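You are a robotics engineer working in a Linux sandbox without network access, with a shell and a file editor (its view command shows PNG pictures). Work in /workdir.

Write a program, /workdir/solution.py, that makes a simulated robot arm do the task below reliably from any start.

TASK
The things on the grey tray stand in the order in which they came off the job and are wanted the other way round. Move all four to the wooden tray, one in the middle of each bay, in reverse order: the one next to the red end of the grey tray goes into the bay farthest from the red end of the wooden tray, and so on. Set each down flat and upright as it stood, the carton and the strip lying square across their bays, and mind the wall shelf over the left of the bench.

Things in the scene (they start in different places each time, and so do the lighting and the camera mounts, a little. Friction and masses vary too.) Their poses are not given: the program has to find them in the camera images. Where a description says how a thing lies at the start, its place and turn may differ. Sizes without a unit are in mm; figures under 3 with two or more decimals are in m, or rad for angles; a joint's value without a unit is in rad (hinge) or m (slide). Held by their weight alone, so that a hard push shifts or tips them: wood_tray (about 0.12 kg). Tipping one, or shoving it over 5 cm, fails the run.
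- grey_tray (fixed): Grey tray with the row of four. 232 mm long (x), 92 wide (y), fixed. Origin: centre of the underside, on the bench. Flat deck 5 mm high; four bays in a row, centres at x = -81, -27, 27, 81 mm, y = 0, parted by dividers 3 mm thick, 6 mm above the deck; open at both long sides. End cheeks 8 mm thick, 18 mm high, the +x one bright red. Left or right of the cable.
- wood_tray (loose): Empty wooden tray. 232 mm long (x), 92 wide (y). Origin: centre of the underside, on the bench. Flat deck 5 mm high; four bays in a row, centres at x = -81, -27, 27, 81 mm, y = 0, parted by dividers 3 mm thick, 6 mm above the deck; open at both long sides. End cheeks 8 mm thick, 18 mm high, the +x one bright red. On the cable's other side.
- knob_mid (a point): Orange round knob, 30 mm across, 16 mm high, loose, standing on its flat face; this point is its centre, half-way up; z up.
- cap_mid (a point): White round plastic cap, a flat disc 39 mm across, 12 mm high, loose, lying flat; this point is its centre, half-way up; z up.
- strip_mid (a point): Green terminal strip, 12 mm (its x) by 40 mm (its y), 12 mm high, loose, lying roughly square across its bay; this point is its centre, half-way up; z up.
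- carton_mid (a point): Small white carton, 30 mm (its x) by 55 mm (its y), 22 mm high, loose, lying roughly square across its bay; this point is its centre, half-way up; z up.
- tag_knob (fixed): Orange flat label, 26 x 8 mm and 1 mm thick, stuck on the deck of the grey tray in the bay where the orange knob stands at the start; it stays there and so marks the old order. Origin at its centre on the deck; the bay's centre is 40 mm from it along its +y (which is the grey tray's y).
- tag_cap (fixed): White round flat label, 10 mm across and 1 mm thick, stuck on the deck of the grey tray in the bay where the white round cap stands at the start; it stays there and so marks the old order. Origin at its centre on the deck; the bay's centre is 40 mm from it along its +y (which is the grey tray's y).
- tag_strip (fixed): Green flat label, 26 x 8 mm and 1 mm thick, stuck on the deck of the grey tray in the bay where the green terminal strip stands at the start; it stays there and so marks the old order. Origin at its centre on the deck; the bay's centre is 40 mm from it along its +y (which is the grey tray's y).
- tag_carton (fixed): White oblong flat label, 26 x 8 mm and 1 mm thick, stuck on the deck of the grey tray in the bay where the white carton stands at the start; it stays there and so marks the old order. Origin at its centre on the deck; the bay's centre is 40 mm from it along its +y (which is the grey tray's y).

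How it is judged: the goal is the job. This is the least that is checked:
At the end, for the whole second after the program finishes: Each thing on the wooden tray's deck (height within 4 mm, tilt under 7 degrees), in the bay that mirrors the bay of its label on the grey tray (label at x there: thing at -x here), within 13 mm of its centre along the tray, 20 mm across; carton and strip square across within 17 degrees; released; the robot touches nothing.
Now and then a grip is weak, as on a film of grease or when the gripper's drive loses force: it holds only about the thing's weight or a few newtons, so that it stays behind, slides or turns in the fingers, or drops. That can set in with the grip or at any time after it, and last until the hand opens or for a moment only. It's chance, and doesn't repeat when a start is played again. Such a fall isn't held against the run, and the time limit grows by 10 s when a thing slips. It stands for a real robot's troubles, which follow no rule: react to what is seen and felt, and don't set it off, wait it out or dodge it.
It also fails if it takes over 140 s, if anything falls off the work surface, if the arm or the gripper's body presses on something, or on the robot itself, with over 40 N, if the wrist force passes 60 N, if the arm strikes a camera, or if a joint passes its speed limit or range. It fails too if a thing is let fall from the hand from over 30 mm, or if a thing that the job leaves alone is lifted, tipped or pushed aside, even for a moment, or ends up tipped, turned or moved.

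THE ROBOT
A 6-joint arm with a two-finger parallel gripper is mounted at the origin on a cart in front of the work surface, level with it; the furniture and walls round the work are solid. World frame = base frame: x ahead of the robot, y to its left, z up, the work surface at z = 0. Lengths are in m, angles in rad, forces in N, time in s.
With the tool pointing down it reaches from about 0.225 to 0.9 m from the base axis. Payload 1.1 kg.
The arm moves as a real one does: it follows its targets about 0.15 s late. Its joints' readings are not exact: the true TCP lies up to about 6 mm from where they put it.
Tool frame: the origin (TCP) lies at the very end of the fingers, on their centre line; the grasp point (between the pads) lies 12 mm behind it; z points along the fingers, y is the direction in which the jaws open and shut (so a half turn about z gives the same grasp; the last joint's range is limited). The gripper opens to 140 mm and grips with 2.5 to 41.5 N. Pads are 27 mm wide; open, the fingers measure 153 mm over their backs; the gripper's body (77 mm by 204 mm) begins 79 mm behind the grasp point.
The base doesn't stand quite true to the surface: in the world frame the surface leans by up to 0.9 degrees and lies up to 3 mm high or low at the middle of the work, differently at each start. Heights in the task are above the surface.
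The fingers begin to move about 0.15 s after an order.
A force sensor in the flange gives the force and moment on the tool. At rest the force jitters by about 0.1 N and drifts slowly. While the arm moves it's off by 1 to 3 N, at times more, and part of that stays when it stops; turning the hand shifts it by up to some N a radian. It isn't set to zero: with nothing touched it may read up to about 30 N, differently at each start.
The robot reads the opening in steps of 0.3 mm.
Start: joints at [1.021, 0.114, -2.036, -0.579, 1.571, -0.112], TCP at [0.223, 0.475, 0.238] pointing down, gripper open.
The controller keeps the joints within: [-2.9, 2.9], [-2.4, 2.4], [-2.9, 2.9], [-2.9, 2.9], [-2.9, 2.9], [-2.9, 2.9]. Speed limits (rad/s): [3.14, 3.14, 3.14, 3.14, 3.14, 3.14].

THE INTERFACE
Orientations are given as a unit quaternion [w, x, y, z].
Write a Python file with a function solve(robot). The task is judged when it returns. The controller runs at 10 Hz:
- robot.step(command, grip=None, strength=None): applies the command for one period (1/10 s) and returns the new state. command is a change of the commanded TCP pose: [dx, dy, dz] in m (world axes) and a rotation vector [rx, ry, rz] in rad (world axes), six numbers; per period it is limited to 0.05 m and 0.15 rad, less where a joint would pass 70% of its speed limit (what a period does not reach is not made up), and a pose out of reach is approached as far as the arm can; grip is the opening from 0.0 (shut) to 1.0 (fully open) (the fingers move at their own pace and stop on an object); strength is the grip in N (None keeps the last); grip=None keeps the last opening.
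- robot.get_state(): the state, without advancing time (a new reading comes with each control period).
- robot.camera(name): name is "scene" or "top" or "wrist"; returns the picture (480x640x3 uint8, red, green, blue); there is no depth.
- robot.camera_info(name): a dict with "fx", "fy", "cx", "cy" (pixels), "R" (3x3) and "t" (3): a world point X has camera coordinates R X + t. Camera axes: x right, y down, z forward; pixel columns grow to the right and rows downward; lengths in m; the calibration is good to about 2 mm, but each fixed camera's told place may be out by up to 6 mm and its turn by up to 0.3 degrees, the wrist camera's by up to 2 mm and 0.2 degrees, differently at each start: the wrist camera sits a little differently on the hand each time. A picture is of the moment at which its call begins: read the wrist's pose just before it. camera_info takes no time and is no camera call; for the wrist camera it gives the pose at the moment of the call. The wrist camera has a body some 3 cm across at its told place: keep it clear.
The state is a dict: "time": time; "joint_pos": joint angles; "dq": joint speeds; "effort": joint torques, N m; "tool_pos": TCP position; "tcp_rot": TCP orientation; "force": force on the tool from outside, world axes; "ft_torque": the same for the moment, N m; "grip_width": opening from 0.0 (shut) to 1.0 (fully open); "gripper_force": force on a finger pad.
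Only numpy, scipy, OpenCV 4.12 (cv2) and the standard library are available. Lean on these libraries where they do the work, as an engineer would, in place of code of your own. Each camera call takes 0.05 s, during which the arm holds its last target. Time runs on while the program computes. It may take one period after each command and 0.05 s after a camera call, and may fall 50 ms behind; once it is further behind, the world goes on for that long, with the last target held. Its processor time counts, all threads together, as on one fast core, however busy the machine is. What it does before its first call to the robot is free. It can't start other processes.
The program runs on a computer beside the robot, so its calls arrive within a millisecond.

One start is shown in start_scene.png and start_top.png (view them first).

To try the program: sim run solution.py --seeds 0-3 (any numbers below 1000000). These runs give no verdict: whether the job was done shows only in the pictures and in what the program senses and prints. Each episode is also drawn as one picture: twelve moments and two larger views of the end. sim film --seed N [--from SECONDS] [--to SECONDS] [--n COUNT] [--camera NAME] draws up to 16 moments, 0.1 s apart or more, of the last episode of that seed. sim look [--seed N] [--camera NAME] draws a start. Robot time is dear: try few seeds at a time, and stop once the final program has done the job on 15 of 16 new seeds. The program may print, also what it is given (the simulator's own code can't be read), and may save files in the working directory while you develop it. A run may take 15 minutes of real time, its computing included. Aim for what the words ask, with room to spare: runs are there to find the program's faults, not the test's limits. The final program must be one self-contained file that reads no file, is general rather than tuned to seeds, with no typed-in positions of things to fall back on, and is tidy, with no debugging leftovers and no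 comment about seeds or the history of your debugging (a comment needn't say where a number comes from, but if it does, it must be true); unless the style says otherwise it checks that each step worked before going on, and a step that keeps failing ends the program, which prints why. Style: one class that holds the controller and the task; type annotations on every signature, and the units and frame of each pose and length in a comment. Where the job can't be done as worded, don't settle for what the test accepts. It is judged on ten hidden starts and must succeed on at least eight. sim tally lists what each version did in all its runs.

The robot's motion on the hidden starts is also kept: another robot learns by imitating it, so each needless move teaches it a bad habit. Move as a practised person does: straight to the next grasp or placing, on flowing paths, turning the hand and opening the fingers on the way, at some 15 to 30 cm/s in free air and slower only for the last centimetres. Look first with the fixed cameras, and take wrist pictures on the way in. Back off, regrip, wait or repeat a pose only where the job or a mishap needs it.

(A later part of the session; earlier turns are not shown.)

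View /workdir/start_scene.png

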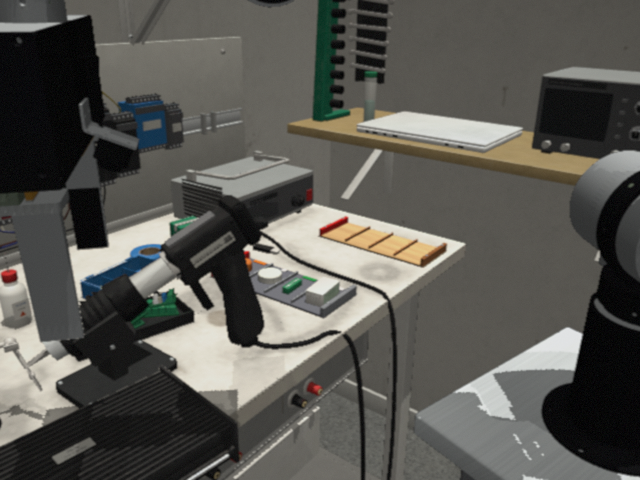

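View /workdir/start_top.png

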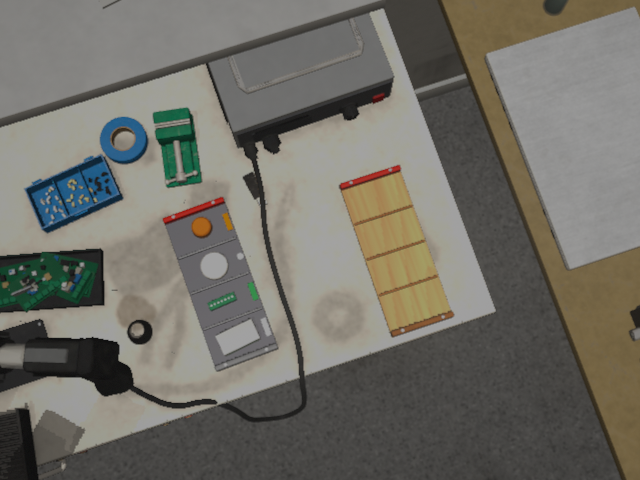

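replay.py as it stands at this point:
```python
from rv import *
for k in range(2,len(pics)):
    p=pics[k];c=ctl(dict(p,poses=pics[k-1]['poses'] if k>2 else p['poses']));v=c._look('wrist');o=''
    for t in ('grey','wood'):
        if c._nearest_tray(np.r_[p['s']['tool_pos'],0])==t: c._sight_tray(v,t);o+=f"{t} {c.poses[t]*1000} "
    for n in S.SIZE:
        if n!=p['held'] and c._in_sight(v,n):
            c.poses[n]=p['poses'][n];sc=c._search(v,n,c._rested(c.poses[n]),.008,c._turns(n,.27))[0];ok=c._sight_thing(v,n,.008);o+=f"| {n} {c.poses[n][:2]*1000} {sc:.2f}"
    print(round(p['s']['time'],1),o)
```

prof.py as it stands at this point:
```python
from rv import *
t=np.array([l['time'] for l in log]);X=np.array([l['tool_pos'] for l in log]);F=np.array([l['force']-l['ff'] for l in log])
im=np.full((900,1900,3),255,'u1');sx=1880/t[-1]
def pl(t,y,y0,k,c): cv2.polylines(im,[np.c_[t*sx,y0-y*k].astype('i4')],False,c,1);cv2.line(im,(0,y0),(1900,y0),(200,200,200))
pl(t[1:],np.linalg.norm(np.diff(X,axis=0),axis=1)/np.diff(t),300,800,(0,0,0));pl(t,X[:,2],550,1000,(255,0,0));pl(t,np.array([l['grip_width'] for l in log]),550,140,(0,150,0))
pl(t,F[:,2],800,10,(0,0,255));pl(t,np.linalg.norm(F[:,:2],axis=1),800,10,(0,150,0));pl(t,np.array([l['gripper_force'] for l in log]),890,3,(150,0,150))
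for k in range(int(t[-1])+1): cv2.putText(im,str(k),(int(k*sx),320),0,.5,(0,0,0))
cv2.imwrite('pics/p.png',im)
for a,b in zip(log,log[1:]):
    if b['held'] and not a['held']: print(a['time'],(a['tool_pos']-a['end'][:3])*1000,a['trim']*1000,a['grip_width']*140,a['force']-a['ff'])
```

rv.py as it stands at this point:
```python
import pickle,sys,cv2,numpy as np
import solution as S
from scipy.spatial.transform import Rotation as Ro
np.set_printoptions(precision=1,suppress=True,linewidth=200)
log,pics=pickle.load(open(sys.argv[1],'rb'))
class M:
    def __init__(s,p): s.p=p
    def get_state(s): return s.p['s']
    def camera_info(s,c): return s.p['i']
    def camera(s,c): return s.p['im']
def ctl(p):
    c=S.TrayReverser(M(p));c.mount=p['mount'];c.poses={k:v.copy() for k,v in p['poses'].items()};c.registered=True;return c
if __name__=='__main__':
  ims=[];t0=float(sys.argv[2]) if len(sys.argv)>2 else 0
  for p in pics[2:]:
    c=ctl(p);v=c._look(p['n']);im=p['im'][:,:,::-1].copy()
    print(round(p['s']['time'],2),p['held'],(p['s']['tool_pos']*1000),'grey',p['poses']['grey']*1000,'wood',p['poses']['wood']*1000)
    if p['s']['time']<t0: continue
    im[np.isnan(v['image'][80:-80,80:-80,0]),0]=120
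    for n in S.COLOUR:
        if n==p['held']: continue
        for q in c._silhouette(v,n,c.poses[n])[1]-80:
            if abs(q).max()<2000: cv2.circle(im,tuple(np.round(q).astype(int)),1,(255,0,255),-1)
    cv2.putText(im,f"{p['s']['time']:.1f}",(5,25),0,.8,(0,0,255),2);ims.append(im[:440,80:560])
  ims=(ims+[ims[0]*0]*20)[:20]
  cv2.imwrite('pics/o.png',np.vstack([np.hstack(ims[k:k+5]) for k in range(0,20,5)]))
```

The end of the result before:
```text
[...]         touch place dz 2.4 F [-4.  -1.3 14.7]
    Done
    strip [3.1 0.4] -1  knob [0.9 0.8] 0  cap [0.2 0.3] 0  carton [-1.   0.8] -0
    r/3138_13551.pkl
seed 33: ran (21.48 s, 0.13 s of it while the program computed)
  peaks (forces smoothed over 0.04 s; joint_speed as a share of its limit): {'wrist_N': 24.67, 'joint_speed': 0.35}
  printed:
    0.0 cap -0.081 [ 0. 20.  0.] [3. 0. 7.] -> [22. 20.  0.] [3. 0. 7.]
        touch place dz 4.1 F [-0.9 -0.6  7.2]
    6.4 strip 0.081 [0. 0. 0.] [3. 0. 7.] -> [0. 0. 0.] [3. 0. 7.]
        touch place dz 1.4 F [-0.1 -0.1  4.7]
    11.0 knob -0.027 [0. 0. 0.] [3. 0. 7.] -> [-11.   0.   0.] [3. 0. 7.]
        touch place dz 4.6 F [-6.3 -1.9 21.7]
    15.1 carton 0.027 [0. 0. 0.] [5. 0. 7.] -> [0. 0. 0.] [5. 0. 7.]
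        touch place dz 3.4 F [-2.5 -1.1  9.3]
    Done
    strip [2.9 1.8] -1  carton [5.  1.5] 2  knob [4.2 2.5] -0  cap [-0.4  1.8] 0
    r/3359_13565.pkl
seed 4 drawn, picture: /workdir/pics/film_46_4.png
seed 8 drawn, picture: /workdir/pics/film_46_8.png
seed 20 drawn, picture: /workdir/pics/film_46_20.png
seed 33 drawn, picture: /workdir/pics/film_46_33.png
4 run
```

```bash
cd /workdir; python3 replay.py r/3332_13338.pkl; python3 prof.py r/3332_13338.pkl; python3 rv.py r/3332_13338.pkl >/dev/null; cp pics/o.png pics/o4.png; python3 replay.py r/3018_13518.pkl; python3 rv.py r/3018_13518.pkl 8 >/dev/null; cp pics/o.png pics/o8.png;  python3 replay.py r/3359_13565.pkl; python3 rv.py r/3359_13565.pkl >/dev/null
```

View /workdir/pics/o4.png

View /workdir/pics/p.png

View /workdir/pics/o8.png

View /workdir/pics/o.png

```text
2.2 grey [513.9 113.9   4.5 125.7] | knob [593.7 130.2] 0.80| cap [541.1 122.5] 0.58
2.6 grey [514.6 114.5   4.8 124.3] | knob [594.4 130.1] 0.80| cap [541.2 122.8] 0.53
5.0 grey [514.3 114.2   4.3 123.7] | knob [594.1 130.7] 0.81
5.1 grey [514.3 114.2   4.4 123.1] | knob [594.1 130.7] 0.81
5.5 grey [514.6 114.4   4.5 123.6] | knob [594.2 131. ] 0.80
8.0 grey [514.3 114.1   4.3 123.9] | knob [593.7 131.5] 0.81
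8.1 grey [514.3 114.1   4.3 124. ] | knob [593.7 131.5] 0.81
8.5 grey [514.6 114.4   4.4 123.1] | knob [593.7 131.7] 0.80
10.6 wood [537.7 -75.7   5.6 149.1] | cap [541.4 123.1] 0.47| strip [487.3 112.5] 0.68
10.9 wood [537.8 -76.1   4.3 146.8] 
11.9 wood [537.8 -76.    4.4 145.4] 
12.7 wood [538.4 -75.7   5.5 148.3] | knob [458.  -86.9] 0.43| cap [541.6 122.7] 0.42| strip [487.5 112.3] 0.75| carton [431.4 100.6] 0.47
12.9 grey [514.6 113.9   4.5 122.1] | knob [457.5 -87.9] 0.49| cap [541.7 122.9] 0.65| strip [487.5 112.5] 0.77| carton [429.6 100.3] 0.50
15.0 wood [537.8 -75.8   5.4 148.6] | cap [541.5 123. ] 0.42| strip [487.4 112.6] 0.68
15.2 wood [538.3 -76.    4.1 147.1] | cap [541.2 123.1] 0.38
16.5 wood [538.7 -75.8   3.3 146.7] 
17.2 wood [538.7 -76.    3.4 147.8] | carton [626.6 -63.4] 0.69
17.3 wood [538.7 -76.1   3.1 148.8] | carton [626.5 -63.4] 0.65
17.6 wood [538.7 -76.1   3.2 148.4] | carton [626.4 -63.4] 0.66
18.7 wood [538.7 -75.7   3.1 146.5] 
19.1 wood [538.7 -75.8   2.9 146.3] 
20.4 wood [539.5 -75.5   3.  141.4] | carton [619.7 -63.6] 0.47
21.1 wood [539.9 -75.8   4.9 144.6] | cap [541.1 123.2] 0.40| carton [616.2 -64.6] 0.40
21.5 grey [514.2 114.2   4.3 123.7] 
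23.4 grey [513.9 114.1   4.2 121.8] | strip [487.2 112.7] 0.67
23.7 wood [539.  -76.2   4.3 144.2] | strip [487.4 112.4] 0.67| carton [621.6 -64. ] 0.65
24.9 wood [538.9 -76.1   4.1 143.5] 
25.6 wood [538.9 -76.    5.3 146. ] | cap [515.8 -79.8] 0.44| strip [487.4 112.6] 0.70| carton [621.4 -63.7] 0.49
25.9 grey [511.6 113.7   4.4 122. ] | knob [458.4 -87.8] 0.50| cap [515.5 -80.9] 0.39
27.8 grey [513.9 114.2   4.  121.7] | cap [515.3 -80.7] 0.43
28.1 wood [539.1 -76.1   4.2 144.1] | carton [621.5 -64. ] 0.69
29.4 wood [539.2 -75.9   3.8 143.7] | carton [621.4 -63.7] 0.64
30.2 wood [539.3 -76.1   3.2 143.9] | cap [514.3 -79.9] 0.61| strip [567.7 -72.4] 0.76| carton [621.2 -63.9] 0.72
3.75 [ 0.4  0.3 -0.1] [-0.1  0.3 -1. ] 29.335433973073624 [ 0.4 -0.4  0.7]
6.7 [0.6 0.3 0.3] [ 0.   0.1 -0.7] 29.335433973073624 [-0.3 -0.4  0.8]
9.65 [0.6 0.3 0.3] [ 0.   0.1 -0.7] 29.335433973073624 [-0.3 -0.2  0.7]
14.1 [-0.2  0.6 -0.4] [-0.4  0.5 -1.1] 54.96533944428531 [-0.  -0.4  0.9]
18.7 [0.  0.1 0.1] [-0.3 -0.1 -0.7] 54.96533944428531 [-0.4  0.2  0.8]
22.65 [-0.1  0.5  0. ] [-0.4  0.4 -0.8] 38.29046118590662 [-0.3 -0.2  0.4]
27.1 [-0.2  0.6 -0.3] [-0.5  0.4 -1.1] 39.834431395015756 [-0.3  0.3  0.9]
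2.4 grey [517.6  27.7   0.4 281.9] | carton [595.5  56.4] 0.52
2.7 grey [518.1  28.8   0.7 280.7] | strip [543.1  39. ] 0.64| carton [591.3  55.9] 0.51
4.7 grey [517.1  27.8  -0.2 281.7] | strip [542.6  37.3] 0.65
4.9 wood [ 590.6 -141.3    1.2  190.6] | cap [490.5  15.3] 0.44| strip [543.1  37. ] 0.68
6.3 wood [ 591.2 -140.6    0.8  189.4] 
6.9 wood [ 590.9 -139.6    1.   194.6] | knob [439.9   4.3] 0.70| cap [490.3  17. ] 0.43| strip [542.5  38.3] 0.75| carton [ 511.9 -157.2] 0.34
7.3 grey [518.   29.   -0.6 286.6] | cap [490.   16.9] 0.70| strip [542.   38.8] 0.76
9.3 wood [ 590.5 -140.7    2.4  190.8] | cap [490.3  16.3] 0.45| strip [544.   38.2] 0.62
9.7 wood [ 592.  -140.6    0.5  188.5] | strip [543.8  38.7] 0.61
11.0 wood [ 593.7 -143.6    0.3  168.2] 
11.8 wood [ 592.  -142.6    1.6  159.5] | knob [ 672.9 -128.4] 0.40| strip [541.8  39.8] 0.64
12.1 grey [517.   29.6  -1.  283.4] 
14.5 grey [517.5  28.6   0.6 283.4] | cap [489.9  16.1] 0.43| strip [542.1  41.1] 0.65
14.5 grey [517.4  28.5   0.8 283.1] | cap [490.1  16.1] 0.43| strip [542.3  41.1] 0.62
14.9 grey [517.5  29.    0.9 283. ] | cap [490.1  16.5] 0.43| strip [542.3  41.6] 0.65
16.7 grey [517.6  27.7  -0.1 281.8] | knob [ 673.8 -131. ] 0.50| carton [ 515.4 -159. ] 0.36
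17.0 wood [ 590.7 -145.2    0.8  158.9] | knob [ 673.9 -130.9] 0.47| cap [490.9  15.5] 0.44
18.2 wood [ 590.5 -144.     0.7  155.8] 
18.9 wood [ 590.4 -143.3    1.   159.4] | cap [490.   17.4] 0.44| strip [ 565.  -148.6] 0.71
19.2 grey [514.9  28.3   0.2 282.5] | strip [ 564.9 -149.2] 0.71| carton [ 511.7 -162. ] 0.42
20.4 grey [515.1  27.6   1.1 284.4] | cap [490.7  15.8] 0.53
20.4 grey [515.1  27.6   1.2 284.6] | cap [490.6  15.7] 0.53
20.6 grey [515.1  27.6   1.1 284.3] | cap [490.7  15.8] 0.54
22.5 grey [518.   27.6   0.3 281.8] | knob [ 673.9 -130.9] 0.49| strip [ 565.7 -150.6] 0.71
22.9 wood [ 593.  -144.4    0.8  157. ] | knob [ 674.3 -130.7] 0.54
24.1 wood [ 592.8 -143.4    0.6  156.7] | knob [ 674.4 -130.1] 0.63
25.0 wood [ 592.8 -143.8    0.5  156.1] | knob [ 674.1 -130.6] 0.68| cap [ 621.7 -141.2] 0.56| strip [ 565.2 -150.2] 0.74
2.7 grey [524.4 -36.4   2.1 157.1] | cap [608.4 -26.9] 0.68
3.1 grey [525.2 -36.3   1.4 157.9] | cap [608.8 -26.8] 0.69
5.1 wood [490.8 134.1  -0.6 226.1] | knob [548.4 -33.9] 0.75
5.5 wood [491.6 134.3  -2.2 229.7] 
6.4 wood [493.  132.8  -0.5 226.4] 
7.2 wood [492.8 132.   -3.3 225.8] | knob [548.4 -37.7] 0.70| cap [412.9 117.4] 0.64| strip [446. -48.] 0.71| carton [501.7 -50.9] 0.51
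7.5 grey [525.4 -37.9   1.2 163.9] | knob [549.7 -37.5] 0.75| cap [413.2 118.4] 0.47| carton [502.2 -49.4] 0.60
9.5 grey [524.9 -35.2   0.7 163.4] | knob [551.  -34.1] 0.73| carton [500.6 -43.5] 0.38
9.8 wood [494.1 135.4  -1.7 221.5] | knob [550.5 -33.9] 0.68
11.0 wood [493.3 134.1  -1.4 225.1] 
11.7 wood [493.3 133.1  -2.8 220.4] | knob [550.2 -36.4] 0.71| strip [574.7 152.4] 0.74
12.0 grey [525.1 -37.6   0.2 162.6] | strip [575.3 153.2] 0.75
13.8 grey [523.7 -34.7   0.7 159.9] | strip [575.1 154.1] 0.77
14.1 wood [493.2 136.   -4.4 223.3] | strip [574.4 156.5] 0.80
15.1 wood [493.8 133.4  -0.5 225.4] | strip [574.9 153.6] 0.75
15.8 wood [494.  132.8  -3.7 225.4] | strip [575.7 152.5] 0.77
16.1 grey [525.2 -37.6   1.  162.1] | knob [470.3 129.8] 0.42| strip [575.9 152.6] 0.72| carton [497.5 -48.8] 0.37
18.0 grey [524.6 -34.4   1.1 164.1] | knob [469.6 133.7] 0.44| strip [575.5 155.6] 0.77
18.3 wood [493.5 135.2  -3.  222.2] | strip [574.9 156. ] 0.82
19.3 wood [493.2 133.7  -0.8 224.9] | strip [575.  154.1] 0.84
20.1 wood [493.4 133.5  -0.8 225.4] | knob [470.6 130.9] 0.49| strip [574.9 154. ] 0.86| carton [524.3 142.1] 0.59
```

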